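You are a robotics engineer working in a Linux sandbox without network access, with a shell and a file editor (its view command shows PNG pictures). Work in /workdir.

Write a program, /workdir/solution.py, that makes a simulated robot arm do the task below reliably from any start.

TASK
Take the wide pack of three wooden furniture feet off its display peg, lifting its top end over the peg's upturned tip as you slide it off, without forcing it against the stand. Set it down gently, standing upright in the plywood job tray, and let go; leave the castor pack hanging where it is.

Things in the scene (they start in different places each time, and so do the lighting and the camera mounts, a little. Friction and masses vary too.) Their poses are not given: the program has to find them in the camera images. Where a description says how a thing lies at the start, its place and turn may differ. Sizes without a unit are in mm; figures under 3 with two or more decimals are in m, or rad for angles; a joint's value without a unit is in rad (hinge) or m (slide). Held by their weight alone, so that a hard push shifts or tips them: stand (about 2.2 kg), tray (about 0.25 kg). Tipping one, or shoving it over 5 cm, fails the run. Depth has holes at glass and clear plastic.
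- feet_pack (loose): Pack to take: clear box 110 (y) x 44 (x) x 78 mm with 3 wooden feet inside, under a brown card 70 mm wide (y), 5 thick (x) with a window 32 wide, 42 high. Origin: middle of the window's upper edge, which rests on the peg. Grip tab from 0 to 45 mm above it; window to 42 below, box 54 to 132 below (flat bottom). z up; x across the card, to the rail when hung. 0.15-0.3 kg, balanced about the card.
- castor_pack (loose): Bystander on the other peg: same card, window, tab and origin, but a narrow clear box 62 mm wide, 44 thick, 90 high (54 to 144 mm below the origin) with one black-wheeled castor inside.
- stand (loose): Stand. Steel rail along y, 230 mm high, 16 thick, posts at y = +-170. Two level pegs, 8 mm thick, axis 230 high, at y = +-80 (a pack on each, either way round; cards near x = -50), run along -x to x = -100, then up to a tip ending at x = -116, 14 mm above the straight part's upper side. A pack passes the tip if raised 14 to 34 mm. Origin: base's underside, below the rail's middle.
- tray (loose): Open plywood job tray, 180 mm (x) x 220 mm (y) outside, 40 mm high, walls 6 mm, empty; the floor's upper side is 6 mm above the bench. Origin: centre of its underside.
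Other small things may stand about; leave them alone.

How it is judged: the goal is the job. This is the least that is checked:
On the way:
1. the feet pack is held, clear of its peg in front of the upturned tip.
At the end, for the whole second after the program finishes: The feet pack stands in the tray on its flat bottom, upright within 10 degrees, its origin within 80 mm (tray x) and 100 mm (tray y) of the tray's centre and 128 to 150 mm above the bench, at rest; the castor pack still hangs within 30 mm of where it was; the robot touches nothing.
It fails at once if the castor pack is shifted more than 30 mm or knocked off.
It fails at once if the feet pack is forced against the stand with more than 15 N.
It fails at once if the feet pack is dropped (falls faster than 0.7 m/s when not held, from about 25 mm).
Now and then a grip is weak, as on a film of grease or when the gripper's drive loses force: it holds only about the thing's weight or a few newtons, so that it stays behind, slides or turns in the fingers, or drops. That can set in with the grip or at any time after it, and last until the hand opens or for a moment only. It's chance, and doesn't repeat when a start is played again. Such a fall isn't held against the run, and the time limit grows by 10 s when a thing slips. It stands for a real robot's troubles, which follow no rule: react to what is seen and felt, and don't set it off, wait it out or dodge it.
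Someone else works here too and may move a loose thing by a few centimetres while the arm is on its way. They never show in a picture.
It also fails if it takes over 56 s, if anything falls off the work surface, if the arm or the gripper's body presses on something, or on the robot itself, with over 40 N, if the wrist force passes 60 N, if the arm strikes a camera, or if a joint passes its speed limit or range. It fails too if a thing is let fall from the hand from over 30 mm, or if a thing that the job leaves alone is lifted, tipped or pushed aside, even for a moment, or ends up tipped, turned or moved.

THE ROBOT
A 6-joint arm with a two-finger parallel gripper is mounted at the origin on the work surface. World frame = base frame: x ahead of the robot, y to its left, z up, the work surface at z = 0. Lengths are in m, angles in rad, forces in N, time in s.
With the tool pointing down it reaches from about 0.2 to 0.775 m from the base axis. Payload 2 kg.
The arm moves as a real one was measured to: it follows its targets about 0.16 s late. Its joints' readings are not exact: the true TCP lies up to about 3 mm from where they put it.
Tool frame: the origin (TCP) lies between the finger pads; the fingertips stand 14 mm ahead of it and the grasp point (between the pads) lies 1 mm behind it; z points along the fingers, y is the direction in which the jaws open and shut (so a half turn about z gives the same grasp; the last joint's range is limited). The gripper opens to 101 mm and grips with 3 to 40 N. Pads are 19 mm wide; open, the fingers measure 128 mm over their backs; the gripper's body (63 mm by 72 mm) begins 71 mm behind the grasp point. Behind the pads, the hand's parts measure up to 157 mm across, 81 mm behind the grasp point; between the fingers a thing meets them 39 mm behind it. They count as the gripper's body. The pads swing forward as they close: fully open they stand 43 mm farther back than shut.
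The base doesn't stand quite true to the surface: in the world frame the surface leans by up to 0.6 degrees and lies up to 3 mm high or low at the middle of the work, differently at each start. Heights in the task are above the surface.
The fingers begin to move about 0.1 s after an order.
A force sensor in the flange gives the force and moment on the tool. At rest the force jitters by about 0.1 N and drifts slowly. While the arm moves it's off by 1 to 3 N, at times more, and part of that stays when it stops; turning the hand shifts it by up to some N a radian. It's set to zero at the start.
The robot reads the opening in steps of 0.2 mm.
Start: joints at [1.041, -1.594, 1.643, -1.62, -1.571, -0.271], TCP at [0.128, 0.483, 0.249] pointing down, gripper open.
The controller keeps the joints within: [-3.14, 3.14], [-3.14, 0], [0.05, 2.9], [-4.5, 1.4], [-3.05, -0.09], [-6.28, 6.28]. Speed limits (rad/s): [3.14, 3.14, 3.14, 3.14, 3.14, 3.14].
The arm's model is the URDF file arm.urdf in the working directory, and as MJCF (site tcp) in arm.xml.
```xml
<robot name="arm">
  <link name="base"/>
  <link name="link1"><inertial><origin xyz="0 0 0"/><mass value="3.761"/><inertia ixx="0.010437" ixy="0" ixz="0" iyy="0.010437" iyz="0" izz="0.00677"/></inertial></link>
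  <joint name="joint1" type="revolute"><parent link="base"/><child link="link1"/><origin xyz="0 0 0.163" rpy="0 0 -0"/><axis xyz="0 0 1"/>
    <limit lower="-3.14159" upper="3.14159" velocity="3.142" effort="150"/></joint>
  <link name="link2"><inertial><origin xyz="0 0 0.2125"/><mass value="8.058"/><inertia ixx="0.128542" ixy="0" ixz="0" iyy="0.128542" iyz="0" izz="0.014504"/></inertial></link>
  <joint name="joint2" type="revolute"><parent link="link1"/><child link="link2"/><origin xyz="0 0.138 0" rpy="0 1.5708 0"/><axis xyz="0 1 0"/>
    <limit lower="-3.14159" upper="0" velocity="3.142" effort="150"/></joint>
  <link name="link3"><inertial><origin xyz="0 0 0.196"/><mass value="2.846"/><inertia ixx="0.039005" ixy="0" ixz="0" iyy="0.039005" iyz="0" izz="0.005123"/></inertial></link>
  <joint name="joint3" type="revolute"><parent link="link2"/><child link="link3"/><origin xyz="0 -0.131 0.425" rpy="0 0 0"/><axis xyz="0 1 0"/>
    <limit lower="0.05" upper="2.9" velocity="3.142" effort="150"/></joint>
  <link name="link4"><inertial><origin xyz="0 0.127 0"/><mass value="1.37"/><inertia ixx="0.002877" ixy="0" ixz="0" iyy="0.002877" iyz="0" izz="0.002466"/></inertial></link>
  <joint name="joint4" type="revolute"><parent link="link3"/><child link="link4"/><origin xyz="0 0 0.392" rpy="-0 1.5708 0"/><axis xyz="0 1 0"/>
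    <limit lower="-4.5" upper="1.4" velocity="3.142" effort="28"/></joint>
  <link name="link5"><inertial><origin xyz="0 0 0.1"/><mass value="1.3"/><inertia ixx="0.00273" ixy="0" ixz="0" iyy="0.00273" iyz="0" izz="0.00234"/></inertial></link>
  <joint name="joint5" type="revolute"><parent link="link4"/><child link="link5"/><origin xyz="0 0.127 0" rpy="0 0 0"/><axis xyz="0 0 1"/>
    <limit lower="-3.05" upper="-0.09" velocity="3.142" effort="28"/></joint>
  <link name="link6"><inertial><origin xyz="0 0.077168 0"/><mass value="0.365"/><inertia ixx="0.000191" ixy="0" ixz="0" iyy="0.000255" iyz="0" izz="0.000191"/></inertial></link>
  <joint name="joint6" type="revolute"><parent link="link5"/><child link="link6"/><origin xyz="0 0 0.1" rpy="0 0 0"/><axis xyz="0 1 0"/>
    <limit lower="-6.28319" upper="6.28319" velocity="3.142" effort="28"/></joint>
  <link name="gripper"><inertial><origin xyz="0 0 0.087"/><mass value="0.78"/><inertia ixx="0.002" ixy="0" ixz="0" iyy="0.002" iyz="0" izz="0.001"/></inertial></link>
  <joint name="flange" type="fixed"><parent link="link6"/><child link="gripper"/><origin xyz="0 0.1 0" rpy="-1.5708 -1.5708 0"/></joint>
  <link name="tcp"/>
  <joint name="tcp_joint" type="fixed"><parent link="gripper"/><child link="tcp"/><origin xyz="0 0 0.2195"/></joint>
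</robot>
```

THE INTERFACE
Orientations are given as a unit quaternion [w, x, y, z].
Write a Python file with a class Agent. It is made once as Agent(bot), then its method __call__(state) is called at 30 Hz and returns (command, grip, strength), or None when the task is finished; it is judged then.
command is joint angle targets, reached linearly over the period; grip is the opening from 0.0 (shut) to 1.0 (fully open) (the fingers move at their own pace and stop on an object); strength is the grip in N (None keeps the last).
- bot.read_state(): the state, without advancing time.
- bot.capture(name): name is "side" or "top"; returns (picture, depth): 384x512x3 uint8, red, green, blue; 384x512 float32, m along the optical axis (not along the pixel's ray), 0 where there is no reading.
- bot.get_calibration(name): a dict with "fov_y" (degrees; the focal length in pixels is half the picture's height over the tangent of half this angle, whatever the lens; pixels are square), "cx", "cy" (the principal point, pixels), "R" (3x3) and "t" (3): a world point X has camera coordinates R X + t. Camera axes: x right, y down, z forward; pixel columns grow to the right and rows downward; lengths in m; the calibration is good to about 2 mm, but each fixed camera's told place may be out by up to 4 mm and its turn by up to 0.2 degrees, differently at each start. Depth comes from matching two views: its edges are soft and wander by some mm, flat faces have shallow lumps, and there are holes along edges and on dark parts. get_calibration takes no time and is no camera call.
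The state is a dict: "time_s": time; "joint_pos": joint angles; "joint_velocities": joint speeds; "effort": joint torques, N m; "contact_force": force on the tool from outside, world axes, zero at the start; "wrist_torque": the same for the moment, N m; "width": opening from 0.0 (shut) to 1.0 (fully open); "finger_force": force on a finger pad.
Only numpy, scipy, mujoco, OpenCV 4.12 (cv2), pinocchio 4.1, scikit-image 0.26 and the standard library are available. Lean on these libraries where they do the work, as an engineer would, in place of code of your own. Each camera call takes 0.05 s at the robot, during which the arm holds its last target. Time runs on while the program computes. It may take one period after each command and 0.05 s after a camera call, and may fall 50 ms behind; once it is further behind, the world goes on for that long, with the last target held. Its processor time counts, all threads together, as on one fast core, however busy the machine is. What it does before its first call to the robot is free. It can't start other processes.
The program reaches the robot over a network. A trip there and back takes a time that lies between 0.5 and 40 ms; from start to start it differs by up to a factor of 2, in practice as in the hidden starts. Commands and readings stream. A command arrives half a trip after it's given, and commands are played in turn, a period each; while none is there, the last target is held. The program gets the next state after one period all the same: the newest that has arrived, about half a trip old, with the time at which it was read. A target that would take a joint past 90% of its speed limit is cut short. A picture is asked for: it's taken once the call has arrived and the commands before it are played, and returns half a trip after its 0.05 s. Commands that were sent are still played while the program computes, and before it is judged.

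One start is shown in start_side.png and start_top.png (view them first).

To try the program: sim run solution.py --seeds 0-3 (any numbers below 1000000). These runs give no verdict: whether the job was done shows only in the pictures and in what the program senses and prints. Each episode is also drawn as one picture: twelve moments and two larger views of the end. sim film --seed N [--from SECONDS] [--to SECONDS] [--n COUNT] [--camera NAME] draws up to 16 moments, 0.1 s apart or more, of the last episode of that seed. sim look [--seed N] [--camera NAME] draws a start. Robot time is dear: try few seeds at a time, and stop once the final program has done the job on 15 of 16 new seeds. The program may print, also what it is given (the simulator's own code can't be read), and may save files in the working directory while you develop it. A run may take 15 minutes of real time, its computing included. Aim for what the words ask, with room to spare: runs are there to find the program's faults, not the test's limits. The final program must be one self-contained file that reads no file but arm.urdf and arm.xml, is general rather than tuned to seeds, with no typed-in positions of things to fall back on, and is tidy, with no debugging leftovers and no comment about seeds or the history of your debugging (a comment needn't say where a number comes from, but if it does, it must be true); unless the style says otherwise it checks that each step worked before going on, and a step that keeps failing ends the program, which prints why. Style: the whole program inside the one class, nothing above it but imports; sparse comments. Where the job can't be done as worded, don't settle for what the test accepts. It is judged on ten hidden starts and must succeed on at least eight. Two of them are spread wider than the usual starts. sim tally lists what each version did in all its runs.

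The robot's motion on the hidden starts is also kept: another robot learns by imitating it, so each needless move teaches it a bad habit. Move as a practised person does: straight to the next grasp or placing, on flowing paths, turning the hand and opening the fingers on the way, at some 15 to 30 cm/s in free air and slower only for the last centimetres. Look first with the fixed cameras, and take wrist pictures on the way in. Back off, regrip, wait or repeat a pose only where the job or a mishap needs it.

View /workdir/start_side.png

View /workdir/start_top.png

```bash
cd /workdir; ls -la; cat arm.xml; sim --help; sim run --help; sim look --help; nproc
```

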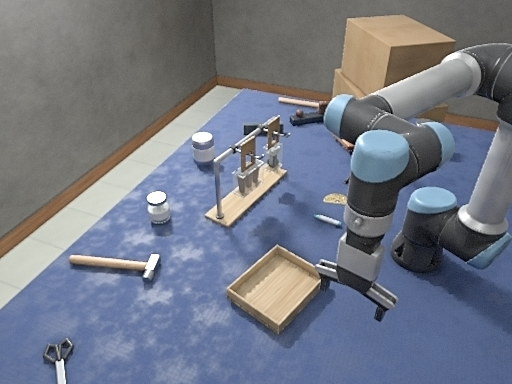

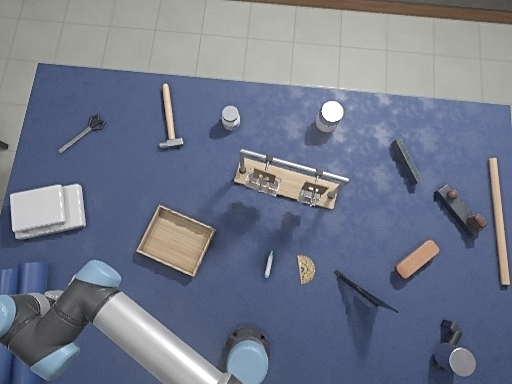

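```text
total 576
drwxr-xr-x  3 agent agent   4096 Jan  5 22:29 .
drwxr-xr-x 23 root  root    4096 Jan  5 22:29 ..
-rw-r--r--  1 agent agent   2854 Jan  1  1970 arm.urdf
-rw-r--r--  1 agent agent   1909 Jan  1  1970 arm.xml
drwxr-xr-x  2 agent agent   4096 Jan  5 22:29 pics
-rw-r--r--  1 agent agent 289980 Jan  1  1970 start_side.png
-rw-r--r--  1 agent agent 276179 Jan  1  1970 start_top.png
<mujoco model="arm">
  <compiler angle="radian" eulerseq="XYZ"/>
  <worldbody>
    <body name="link1" pos="0 0 0.163" euler="0 0 -0">
      <joint name="joint1" axis="0 0 1" range="-3.14159 3.14159" armature="2.91"/>
      <inertial pos="0 0 0" mass="3.761" fullinertia="0.010437 0.010437 0.00677 0 0 0"/>
      <body name="link2" pos="0 0.138 0" euler="0 1.5708 0">
        <joint name="joint2" axis="0 1 0" range="-3.14159 0" armature="2.91"/>
        <inertial pos="0 0 0.2125" mass="8.058" fullinertia="0.128542 0.128542 0.014504 0 0 0"/>
        <body name="link3" pos="0 -0.131 0.425" euler="0 0 0">
          <joint name="joint3" axis="0 1 0" range="0.05 2.9" armature="2.58"/>
          <inertial pos="0 0 0.196" mass="2.846" fullinertia="0.039005 0.039005 0.005123 0 0 0"/>
          <body name="link4" pos="0 0 0.392" euler="-0 1.5708 0">
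            <joint name="joint4" axis="0 1 0" range="-4.5 1.4" armature="0.302"/>
            <inertial pos="0 0.127 0" mass="1.37" fullinertia="0.002877 0.002877 0.002466 0 0 0"/>
            <body name="link5" pos="0 0.127 0" euler="0 0 0">
              <joint name="joint5" axis="0 0 1" range="-3.05 -0.09" armature="0.297"/>
              <inertial pos="0 0 0.1" mass="1.3" fullinertia="0.00273 0.00273 0.00234 0 0 0"/>
              <body name="link6" pos="0 0 0.1" euler="0 0 0">
                <joint name="joint6" axis="0 1 0" range="-6.28319 6.28319" armature="0.292"/>
                <inertial pos="0 0.077168 0" mass="0.365" fullinertia="0.000191 0.000255 0.000191 0 0 0"/>
                <body name="gripper" pos="0 0.1 0" euler="-1.5708 -1.5708 0">
                  <inertial pos="0 0 0.087" mass="0.78" diaginertia="0.002 0.002 0.001"/>
                  <site name="tcp" pos="0 0 0.2195"/>
                </body>
              </body>
            </body>
          </body>
        </body>
      </body>
    </body>
  </worldbody>
</mujoco>usage: sim [-h] {run,look,film,tally} ...

positional arguments:
  {run,look,film,tally}

options:
  -h, --help            show this help message and exit
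usage: sim run [-h] [--seeds SEEDS] [--film] program

positional arguments:
  program

options:
  -h, --help     show this help message and exit
  --seeds SEEDS
  --film
usage: sim look [-h] [--seed SEED] [--camera CAMERA]

options:
  -h, --help       show this help message and exit
  --seed SEED
  --camera CAMERA
4
```

```bash
cd /workdir; mkdir -p data; cat > cap.py <<'E'
import numpy as np, pickle, os
class Agent:
    def __init__(s, bot): s.bot=bot
    def __call__(s, st):
        d={'state':st}
        for n in ('top','side'):
            d[n]=[s.bot.capture(n) for _ in range(3)]
            d[n+'_cal']=s.bot.get_calibration(n)
        import hashlib
        h=hashlib.md5(d['top'][0][0].tobytes()).hexdigest()[:6]
        pickle.dump(d,open(f'data/{h}.pkl','wb'))
        print(h, st, d['top_cal'], d['side_cal'], s.bot.read_state()['time_s'])
        return None
E
time sim run cap.py --seeds 0-7; ls data pics; sim look --seed 1
```

```text
seed 0: ran (1.76 s)
  peaks (forces smoothed over 0.04 s; joint_speed as a share of its limit): {'wrist_N': 0.02, 'joint_speed': 0.0}
  printed:
    4c7ca9 {'time_s': 0.0, 'joint_pos': array([ 1.040688, -1.593912,  1.643436, -1.6203  , -1.5708  , -0.271344]), 'joint_velocities': array([ 7.19695157e-04, -4.09878207e-04, -9.87774503e-04, -9.03795124e-04,
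           -8.80948191e-04, -1.89801133e-05]), 'effort': array([ 9.16437610e-03, -2.17660444e+01, -2.25086232e+01, -2.40088008e+00,
            9.66431467e-04,  1.69486470e-03]), 'contact_force': array([0., 0., 0.]), 'wrist_torque': array([-5.20219994e-05, -7.31966152e-04,  4.42773938e-04]), 'finger_force': 0.0, 'width': 1.000327380952381} {'fov_y': 56.59461612409171, 'cx': 248.54204879424927, 'cy': 193.30837601939197, 'R': array([[ 0.02315676, -0.99973054, -0.00161892],
           [-0.97516009, -0.02223076, -0.22038281],
           [ 0.22028744,  0.00668206, -0.97541212]]), 't': array([0.02114175, 0.50916546, 1.19959694])} {'fov_y': 48.95555014429029, 'cx': 264.234978015496, 'cy': 188.82762592862608, 'R': array([[-0.92216234, -0.38673752, -0.00712151],
           [-0.22120405,  0.54237807, -0.81049047],
           [ 0.31730962, -0.74582847, -0.58570854]]), 't': array([0.46591206, 0.2166376 , 1.27219171])} 0.45
seed 1: ran (1.72 s)
  peaks (forces smoothed over 0.04 s; joint_speed as a share of its limit): {'wrist_N': 0.02, 'joint_speed': 0.0}
  printed:
    960516 {'time_s': 0.0, 'joint_pos': array([ 1.0407  , -1.593888,  1.6434  , -1.620312, -1.570788, -0.271296]), 'joint_velocities': array([-3.66321694e-04,  5.78011258e-05, -1.51236027e-03,  5.43823671e-04,
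            7.50952405e-04,  1.25859553e-03]), 'effort': array([-2.24030022e-01, -2.13781803e+01, -2.25311728e+01, -2.41582361e+00,
           -5.59006653e-04,  4.05194853e-03]), 'contact_force': array([0., 0., 0.]), 'wrist_torque': array([0.0084839 , 0.00565561, 0.00319683]), 'finger_force': 0.0, 'width': 1.000327380952381} {'fov_y': 56.59461612409171, 'cx': 248.54204879424927, 'cy': 193.30837601939197, 'R': array([[-0.11034797, -0.99389193,  0.00147029],
           [-0.96955181,  0.10731995, -0.22011751],
           [ 0.21861523, -0.02571504, -0.97547225]]), 't': array([0.07691908, 0.50929123, 1.18209733])} {'fov_y': 48.95555014429029, 'cx': 264.234978015496, 'cy': 188.82762592862608, 'R': array([[-0.93129874, -0.36421822,  0.00526704],
           [-0.21579954,  0.5400308 , -0.81350925],
           [ 0.29345052, -0.75875676, -0.58152813]]), 't': array([0.45578744, 0.21664609, 1.27284882])} 0.4167
seed 2: ran (1.76 s)
  peaks (forces smoothed over 0.04 s; joint_speed as a share of its limit): {'wrist_N': 0.02, 'joint_speed': 0.0}
  printed:
    094f6f {'time_s': 0.0, 'joint_pos': array([ 1.040724, -1.593888,  1.643412, -1.6203  , -1.570812, -0.271272]), 'joint_velocities': array([-0.00051499, -0.00061318,  0.0009184 ,  0.00050434,  0.00061409,
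           -0.0009996 ]), 'effort': array([ 6.58185012e-02, -2.18670624e+01, -2.25020044e+01, -2.39662531e+00,
            3.29683997e-03, -3.13100613e-03]), 'contact_force': array([0., 0., 0.]), 'wrist_torque': array([-0.00013024,  0.00123253,  0.00092944]), 'finger_force': 0.0, 'width': 1.000327380952381} {'fov_y': 56.59461612409171, 'cx': 248.54204879424927, 'cy': 193.30837601939197, 'R': array([[ 0.13559523, -0.99074281, -0.00652806],
           [-0.96541541, -0.13064222, -0.22562293],
           [ 0.22268145,  0.03689568, -0.97419283]]), 't': array([-0.00767589,  0.50583457,  1.17728876])} {'fov_y': 48.95555014429029, 'cx': 264.234978015496, 'cy': 188.82762592862608, 'R': array([[-0.91702154, -0.3986886 ,  0.01090425],
           [-0.23920135,  0.52789724, -0.81492774],
           [ 0.31914607, -0.7499146 , -0.57945999]]), 't': array([0.46253031, 0.23383979, 1.27562919])} 0.45
seed 3: ran (1.71 s)
  peaks (forces smoothed over 0.04 s; joint_speed as a share of its limit): {'wrist_N': 0.03, 'joint_speed': 0.0}
  printed:
    2c7357 {'time_s': 0.0, 'joint_pos': array([ 1.040712, -1.593888,  1.6434  , -1.6203  , -1.570764, -0.271296]), 'joint_velocities': array([-0.00051592,  0.0006938 ,  0.00022105,  0.0002054 ,  0.00011684,
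           -0.00044911]), 'effort': array([ 2.69303254e-01, -2.18984940e+01, -2.25012919e+01, -2.39092544e+00,
            2.08716218e-02, -6.08676144e-04]), 'contact_force': array([0., 0., 0.]), 'wrist_torque': array([-0.00667891,  0.0010461 ,  0.0050915 ]), 'finger_force': 0.0, 'width': 1.000327380952381} {'fov_y': 56.59461612409171, 'cx': 248.54204879424927, 'cy': 193.30837601939197, 'R': array([[ 0.01379598, -0.99985668, -0.00981264],
           [-0.98180262, -0.01168668, -0.18954429],
           [ 0.18940245,  0.01224903, -0.98182314]]), 't': array([0.02439596, 0.48642149, 1.21949624])} {'fov_y': 48.95555014429029, 'cx': 264.234978015496, 'cy': 188.82762592862608, 'R': array([[-9.24816572e-01, -3.80413310e-01, -1.45037576e-04],
           [-2.24116320e-01,  5.45153512e-01, -8.07823943e-01],
           [ 3.07386048e-01, -7.47056465e-01, -5.89423834e-01]]), 't': array([0.46423754, 0.19276801, 1.27233886])} 0.4
seed 4: ran (1.71 s)
  peaks (forces smoothed over 0.04 s; joint_speed as a share of its limit): {'wrist_N': 0.02, 'joint_speed': 0.0}
  printed:
    b5b735 {'time_s': 0.0, 'joint_pos': array([ 1.040712, -1.593888,  1.643412, -1.620288, -1.570788, -0.271296]), 'joint_velocities': array([ 0.00022802,  0.00056937, -0.00019797, -0.00057417, -0.000412  ,
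           -0.0001155 ]), 'effort': array([-1.65003965e-01, -2.13933798e+01, -2.25339538e+01, -2.41458303e+00,
           -4.28698577e-03, -2.38089099e-03]), 'contact_force': array([0., 0., 0.]), 'wrist_torque': array([ 0.00118479, -0.00221594,  0.01036953]), 'finger_force': 0.0, 'width': 1.000327380952381} {'fov_y': 56.59461612409171, 'cx': 248.54204879424927, 'cy': 193.30837601939197, 'R': array([[-0.0293978 , -0.9995617 , -0.00348993],
           [-0.9763055 ,  0.02946233, -0.21438177],
           [ 0.21439063, -0.00289511, -0.97674371]]), 't': array([0.03816503, 0.5260355 , 1.20667753])} {'fov_y': 48.95555014429029, 'cx': 264.234978015496, 'cy': 188.82762592862608, 'R': array([[-0.91838781, -0.39562173, -0.0068765 ],
           [-0.22427731,  0.53479284, -0.81467558],
           [ 0.32598087, -0.74664588, -0.5798762 ]]), 't': array([0.47967081, 0.21267707, 1.27322774])} 0.4
seed 5: ran (1.75 s)
  peaks (forces smoothed over 0.04 s; joint_speed as a share of its limit): {'wrist_N': 0.02, 'joint_speed': 0.0}
  printed:
    834c64 {'time_s': 0.0, 'joint_pos': array([ 1.040712, -1.593912,  1.6434  , -1.620324, -1.570788, -0.27132 ]), 'joint_velocities': array([ 8.65029429e-05,  1.30077023e-03, -3.54992464e-04, -1.32732664e-03,
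            9.33247440e-04,  6.78296825e-05]), 'effort': array([ 1.75355347e-02, -2.18967128e+01, -2.25058265e+01, -2.39233884e+00,
           -5.86676538e-03,  2.05938937e-03]), 'contact_force': array([0., 0., 0.]), 'wrist_torque': array([-0.00997954, -0.00350991, -0.00085139]), 'finger_force': 0.0, 'width': 1.000327380952381} {'fov_y': 56.59461612409171, 'cx': 248.54204879424927, 'cy': 193.30837601939197, 'R': array([[-0.03397783, -0.99938059, -0.0091619 ],
           [-0.97693636,  0.03514561, -0.21061844],
           [ 0.21080999,  0.00179423, -0.97752541]]), 't': array([0.04067016, 0.50274967, 1.21470159])} {'fov_y': 48.95555014429029, 'cx': 264.234978015496, 'cy': 188.82762592862608, 'R': array([[-0.93082968, -0.36506876, -0.01676025],
           [-0.20535712,  0.56044171, -0.80233007],
           [ 0.30229879, -0.74339081, -0.59664525]]), 't': array([0.45791638, 0.2039024 , 1.28209857])} 0.4417
seed 6: ran (1.76 s)
  peaks (forces smoothed over 0.04 s; joint_speed as a share of its limit): {'wrist_N': 0.02, 'joint_speed': 0.0}
  printed:
    eb4fe7 {'time_s': 0.0, 'joint_pos': array([ 1.040688, -1.593912,  1.6434  , -1.620312, -1.570824, -0.271284]), 'joint_velocities': array([-0.000782  ,  0.00104172,  0.00036343, -0.0010898 , -0.00022512,
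            0.00038688]), 'effort': array([-1.89386334e-01, -2.14936911e+01, -2.25267646e+01, -2.40646562e+00,
           -1.13216261e-03,  1.97064720e-03]), 'contact_force': array([0., 0., 0.]), 'wrist_torque': array([ 0.00123434, -0.00667847,  0.00460505]), 'finger_force': 0.0, 'width': 1.000327380952381} {'fov_y': 56.59461612409171, 'cx': 248.54204879424927, 'cy': 193.30837601939197, 'R': array([[-0.01712304, -0.99984532,  0.00401817],
           [-0.97233542,  0.01571529, -0.23305977],
           [ 0.23296057, -0.0078977 , -0.97245411]]), 't': array([0.03239378, 0.52545106, 1.17444505])} {'fov_y': 48.95555014429029, 'cx': 264.234978015496, 'cy': 188.82762592862608, 'R': array([[-0.92165026, -0.3880079 ,  0.00326686],
           [-0.22845183,  0.5358067 , -0.81284743],
           [ 0.31364082, -0.74990736, -0.58246749]]), 't': array([0.47542487, 0.20124225, 1.28053107])} 0.45
seed 7: ran (1.73 s)
  peaks (forces smoothed over 0.04 s; joint_speed as a share of its limit): {'wrist_N': 0.02, 'joint_speed': 0.0}
  printed:
    398528 {'time_s': 0.0, 'joint_pos': array([ 1.040688, -1.593888,  1.6434  , -1.620336, -1.570788, -0.27132 ]), 'joint_velocities': array([-6.10947694e-04,  2.68848098e-05,  4.44457708e-04,  2.84324085e-04,
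            7.56837717e-04, -9.94963877e-04]), 'effort': array([ 1.47234139e-01, -2.19695484e+01, -2.24991901e+01, -2.38270511e+00,
            3.48406288e-03, -6.01783839e-03]), 'contact_force': array([0., 0., 0.]), 'wrist_torque': array([ 0.00787007, -0.00274317, -0.00726647]), 'finger_force': 0.0, 'width': 1.000327380952381} {'fov_y': 56.59461612409171, 'cx': 248.54204879424927, 'cy': 193.30837601939197, 'R': array([[ 1.00289194e-01, -9.94958164e-01, -5.74826515e-04],
           [-9.64971353e-01, -9.71257976e-02, -2.43714727e-01],
           [ 2.42430126e-01,  2.49966445e-02, -9.69846793e-01]]), 't': array([8.32843568e-04, 5.18459984e-01, 1.17976921e+00])} {'fov_y': 48.95555014429029, 'cx': 264.234978015496, 'cy': 188.82762592862608, 'R': array([[-0.92582802, -0.37671762, -0.03043519],
           [-0.201483  ,  0.56008809, -0.80355829],
           [ 0.31976096, -0.73782461, -0.59444745]]), 't': array([0.46424739, 0.18638085, 1.26360874])} 0.425
8 run
data:
094f6f.pkl
2c7357.pkl
398528.pkl
4c7ca9.pkl
834c64.pkl
960516.pkl
b5b735.pkl
eb4fe7.pkl

pics:
picture: /workdir/pics/look_1.png

real	0m9.616s
user	0m0.027s
sys	0m0.000s
```

```bash
cd /workdir/data; i=0; for h in 4c7ca9 960516 094f6f 2c7357 b5b735 834c64 eb4fe7 398528; do mv $h.pkl s$i.pkl; i=$((i+1)); done; cd ..
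cat > u.py <<'E'
import numpy as np, pickle, cv2
def load(i): return pickle.load(open(f'data/s{i}.pkl','rb'))
def cloud(dep,c):
    f=192/np.tan(np.radians(c['fov_y'])/2)
    v,u=np.mgrid[:384,:512]
    P=np.dstack([(u-c['cx'])/f*dep,(v-c['cy'])/f*dep,dep])
    return (P-c['t'])@c['R']
def proj(X,c):
    f=192/np.tan(np.radians(c['fov_y'])/2)
    P=np.asarray(X)@c['R'].T+c['t']
    return P[...,:2]/P[...,2:]*f+[c['cx'],c['cy']]
E
cat > v.py <<'E'
from u import *
rows=[]
for n in ('top','side'):
    ims=[load(i)[n][0][0] for i in range(8)]
    cv2.imwrite(f'pics/all_{n}.png',np.vstack([np.hstack(ims[:4]),np.hstack(ims[4:])])[...,::-1])
for i in (0,1):
  d=load(i); rows=[]
  for n in ('top','side'):
    im,dep=d[n][0]; c=d[n+'_cal']; P=cloud(dep,c)
    m=(P[...,2]>.2)&(P[...,2]<.3)&(P[...,0]>.35)&(P[...,0]<.8)&(abs(P[...,1])<.35)&(dep>0)
    ctr=np.median(P[m],0); ctr[2]=.17; u,v=proj(ctr,c).astype(int)
    h=cv2.applyColorMap(np.clip(P[...,2]/.3*255,0,255).astype(np.uint8),cv2.COLORMAP_TURBO); h[dep==0]=0
    s=np.s_[v-50:v+50,u-75:u+75]
    rows.append(cv2.resize(np.hstack([im[s][...,::-1],h[s]]),None,fx=6,fy=6,interpolation=cv2.INTER_NEAREST))
    print(np.std((d[n][0][1]-d[n][1][1])[(d[n][0][1]>0)&(d[n][1][1]>0)]),ctr)
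  cv2.imwrite(f'pics/z{i}.png',np.vstack(rows))
E
python v.py
```

View /workdir/pics/all_top.png

View /workdir/pics/all_side.png

View /workdir/pics/z0.png

View /workdir/pics/z1.png

```text
0.006102034 [ 0.63474366 -0.2044274   0.17      ]
0.01284165 [ 0.63621938 -0.12050399  0.17      ]
0.0060330434 [ 0.68747241 -0.03488707  0.17      ]
0.011211049 [0.68592731 0.00907705 0.17      ]
```

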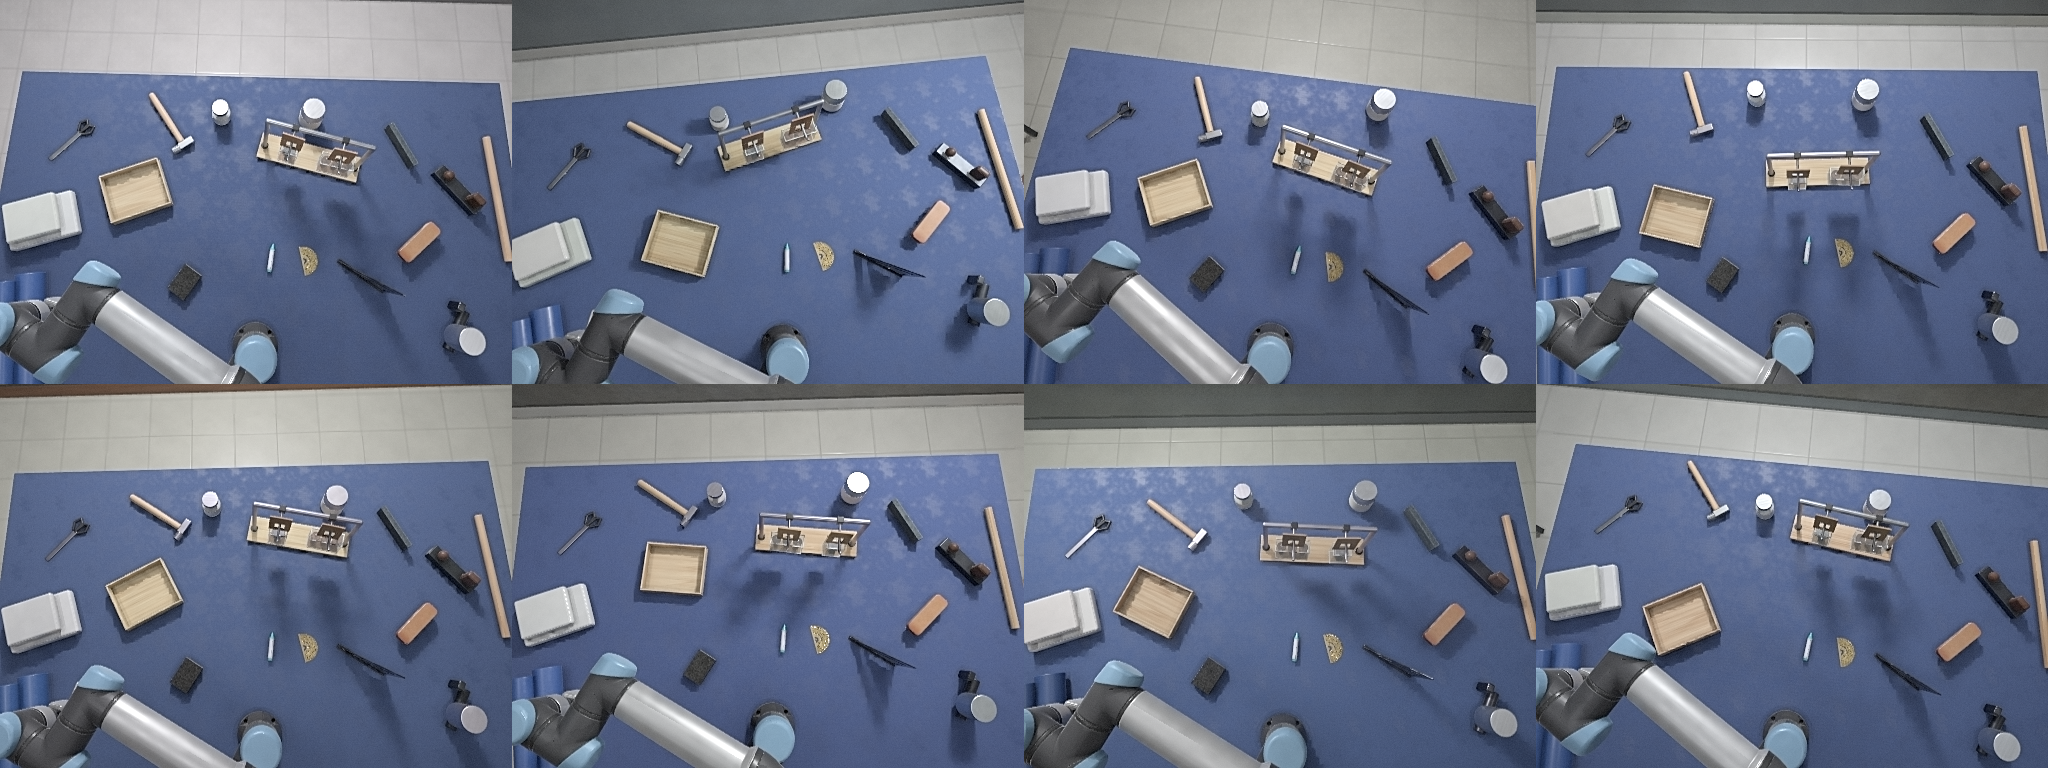

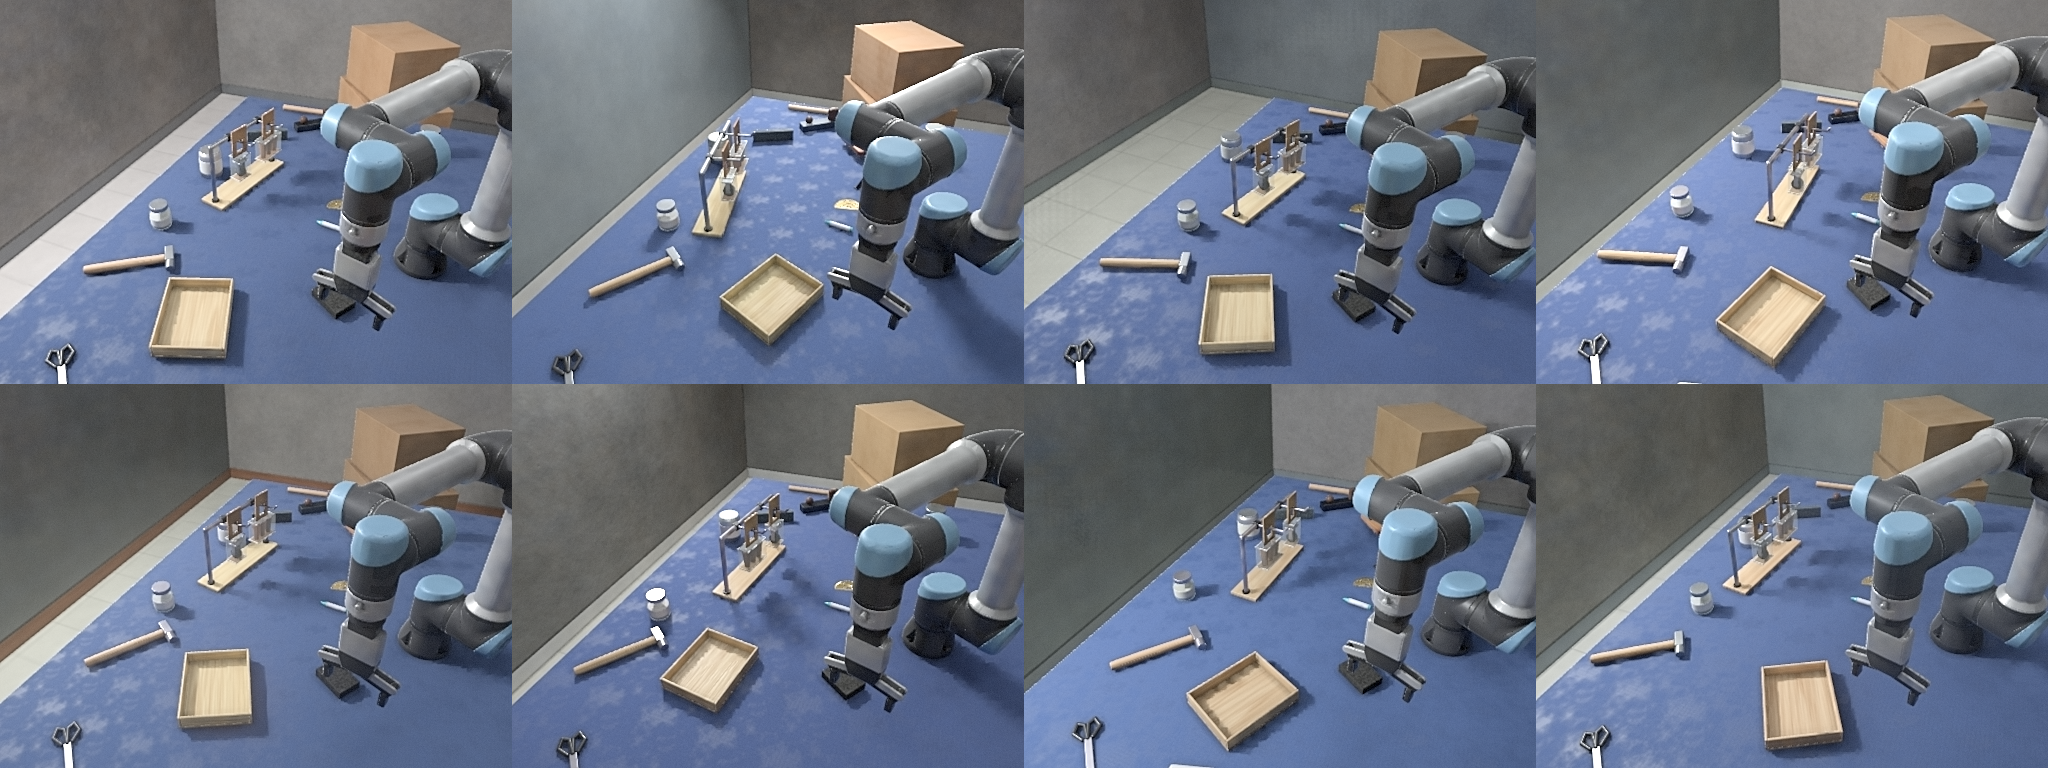

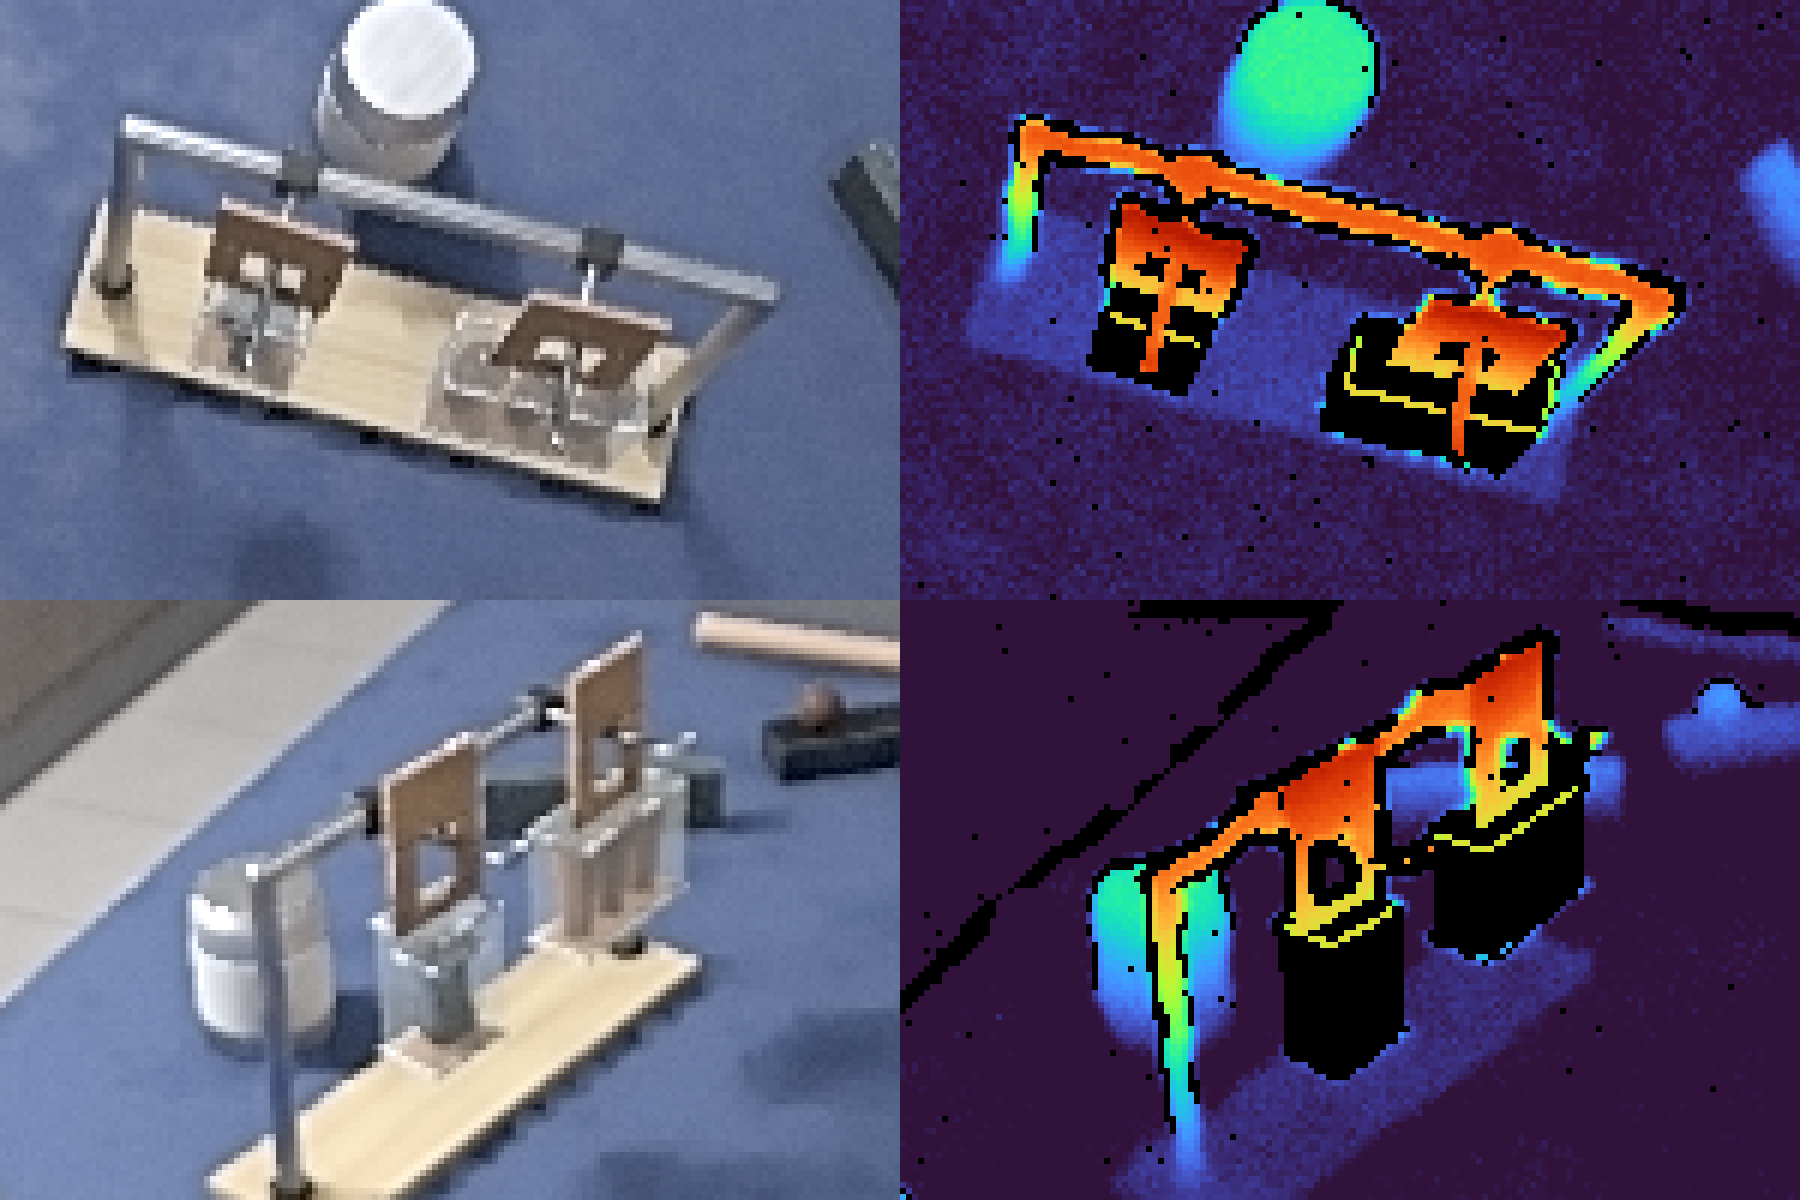

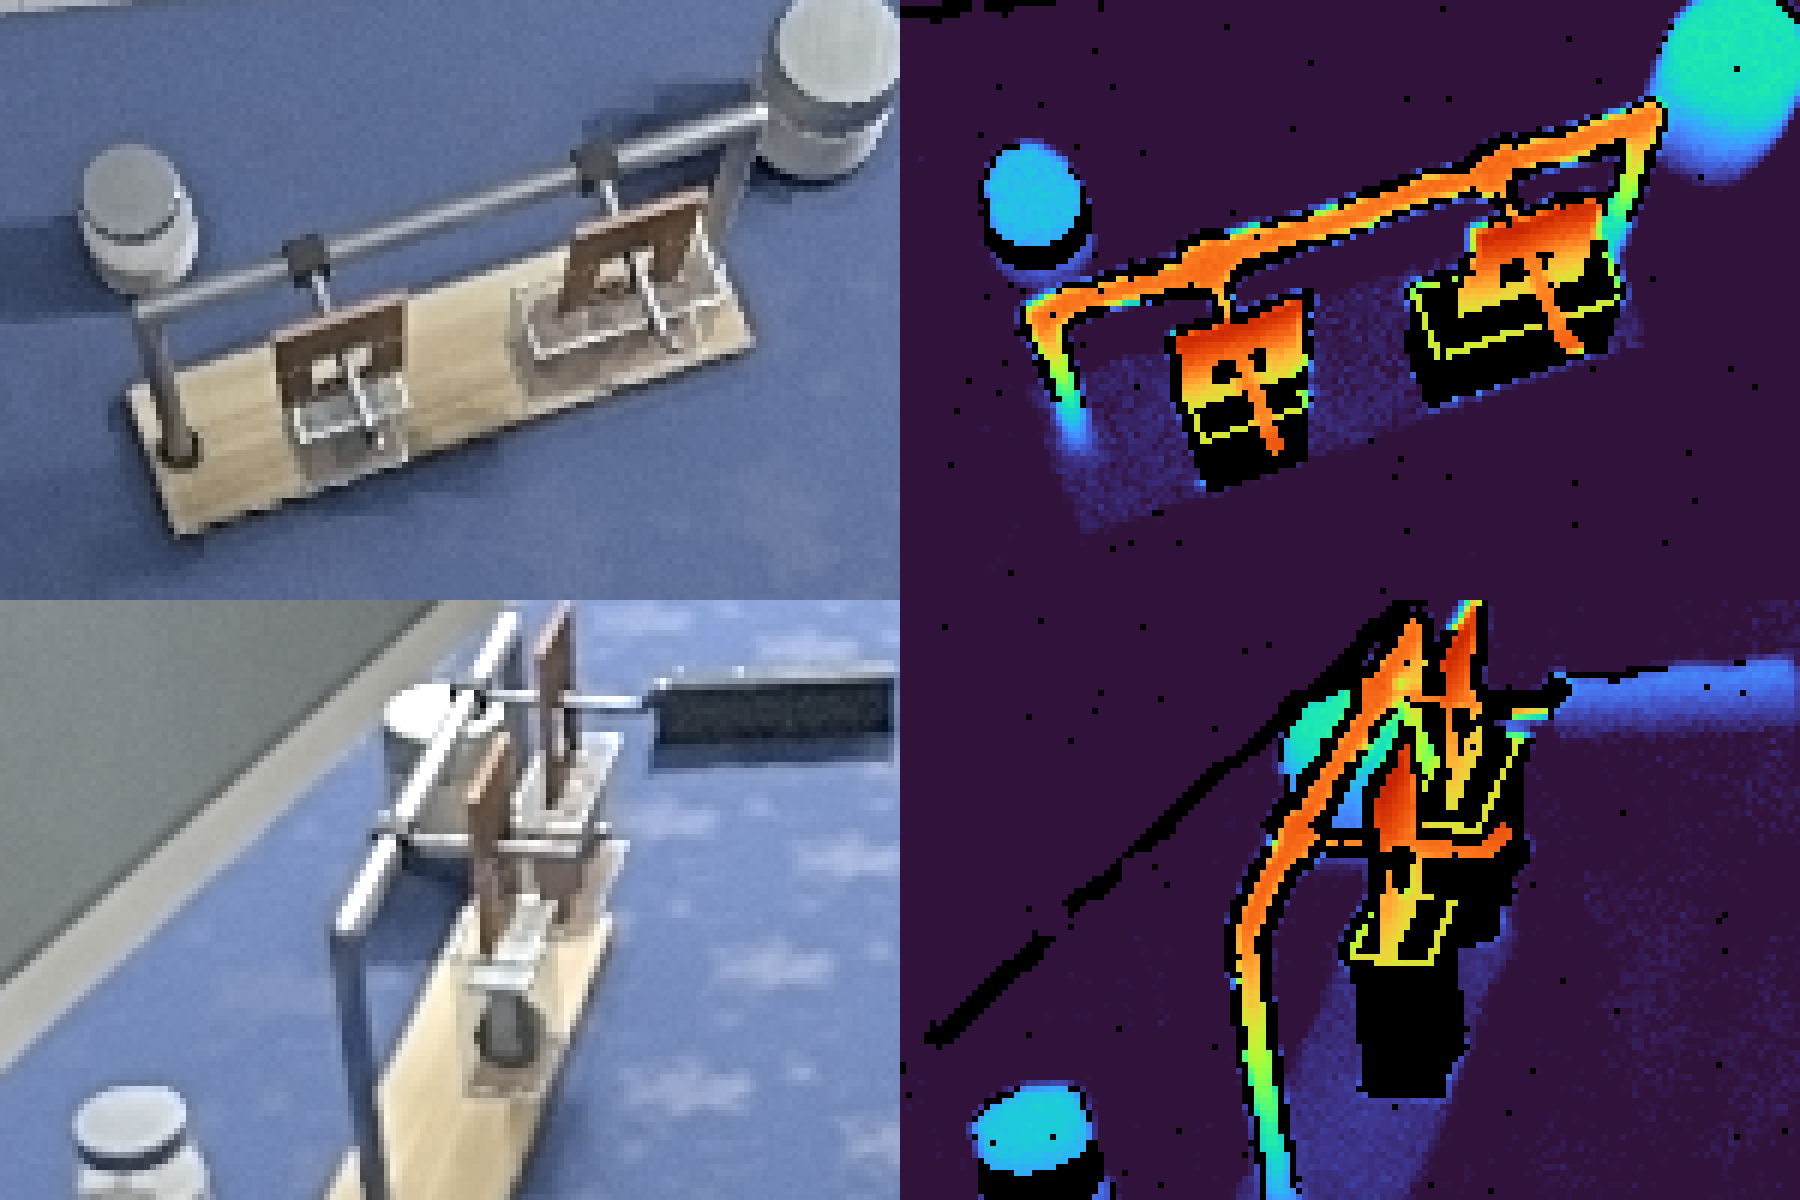

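```bash
cd /workdir; cat > v2.py <<'E'
from u import *
from scipy.optimize import least_squares
def Rz(a): return np.array([[np.cos(a),-np.sin(a),0],[np.sin(a),np.cos(a),0],[0,0,1]])
rows=[]
for i in (0,1,3,5):
    d=load(i); C={}
    for n in ('top','side'):
        im,dep=d[n][0]; P=cloud(dep,d[n+'_cal'])[dep>0]; C[n]=P
        B=P[(abs(P[:,2])<.02)&(P[:,0]>.25)&(P[:,0]<.8)&(abs(P[:,1])<.5)][::10]
        f=least_squares(lambda a:B[:,2]-a[0]-a[1]*(B[:,0]-.5)-a[2]*B[:,1],[0,0,0],loss='cauchy',f_scale=.002); print(i,n,f.x.round(4),np.median(abs(f.fun)))
    P=C['top']; Q=P[(P[:,2]>.22)&(P[:,2]<.25)&(P[:,0]>.4)&(abs(P[:,1])<.4)]
    best=max(((np.sum(abs((Q-a)@(n:=np.cross(b-a,[0,0,1])/(1e-9+np.linalg.norm(b-a))))<.008),tuple(a),tuple(n)) for a,b in Q[np.random.randint(len(Q),size=(300,2))]))
    L=Q[abs((Q-best[1])@best[2])<.01]; o=L.mean(0); v=np.linalg.svd(L-o)[2][0]; v*=np.sign(v[1]); s=(L-o)@v; o+=v*(s.max()+s.min())/2; o[2]=0
    R=Rz(np.arctan2(-v[0],v[1])); im=np.zeros((500,1900,3),np.uint8)
    for n,col in (('top',(0,255,0)),('side',(80,80,255))):
        S=(C[n]-o)@R; S=S[(abs(S[:,1])<.19)&(S[:,0]>-.14)&(S[:,0]<.04)&(S[:,2]>.06)&(S[:,2]<.3)]
        for x,y,z in S*2000:
            for p in ((380-y,100-x),(1060+x,600-z),(1520-y,600-z)): cv2.circle(im,(int(p[0]),int(p[1])),1,col,-1)
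    rows.append(im)
cv2.imwrite('pics/c.png',np.vstack(rows))
import mujoco
m=mujoco.MjModel.from_xml_path('arm.xml'); D=mujoco.MjData(m); D.qpos[:]=d['state']['joint_pos']; mujoco.mj_forward(m,D); print(D.site_xmat.reshape(3,3),D.xpos)
E
python v2.py
```

View /workdir/pics/c.png

```text
0 top [ 0.0052 -0.0011  0.0054] 0.001963767791895591
0 side [-0.0013 -0.0005  0.0064] 0.0019159254404201797
1 top [-0.0057 -0.0092  0.0039] 0.0021741485835660365
1 side [ 0.     -0.0117 -0.0003] 0.0020544385001946813
3 top [-0.0009  0.0068  0.0035] 0.002137509939252963
3 side [0.0028 0.0097 0.0024] 0.002022463726593594
5 top [0.0007 0.001  0.0096] 0.0022348553561750287
5 side [0.0006 0.0013 0.0097] 0.0019361475428093361
[[ 2.55882663e-01  9.66707848e-01  1.27114783e-05]
 [ 9.66707847e-01 -2.55882663e-01  3.11605778e-05]
 [ 3.33758220e-05  4.31483420e-06 -9.99999999e-01]] [[ 0.          0.          0.        ]
 [ 0.          0.          0.163     ]
 [-0.11906149  0.06977364  0.163     ]
 [-0.01100528 -0.00493459  0.5878865 ]
 [ 0.18694963  0.33285495  0.56849368]
 [ 0.07737855  0.39706692  0.56849368]
 [ 0.12793916  0.48334337  0.56849691]
 [ 0.12794007  0.48334658  0.46849691]]
```

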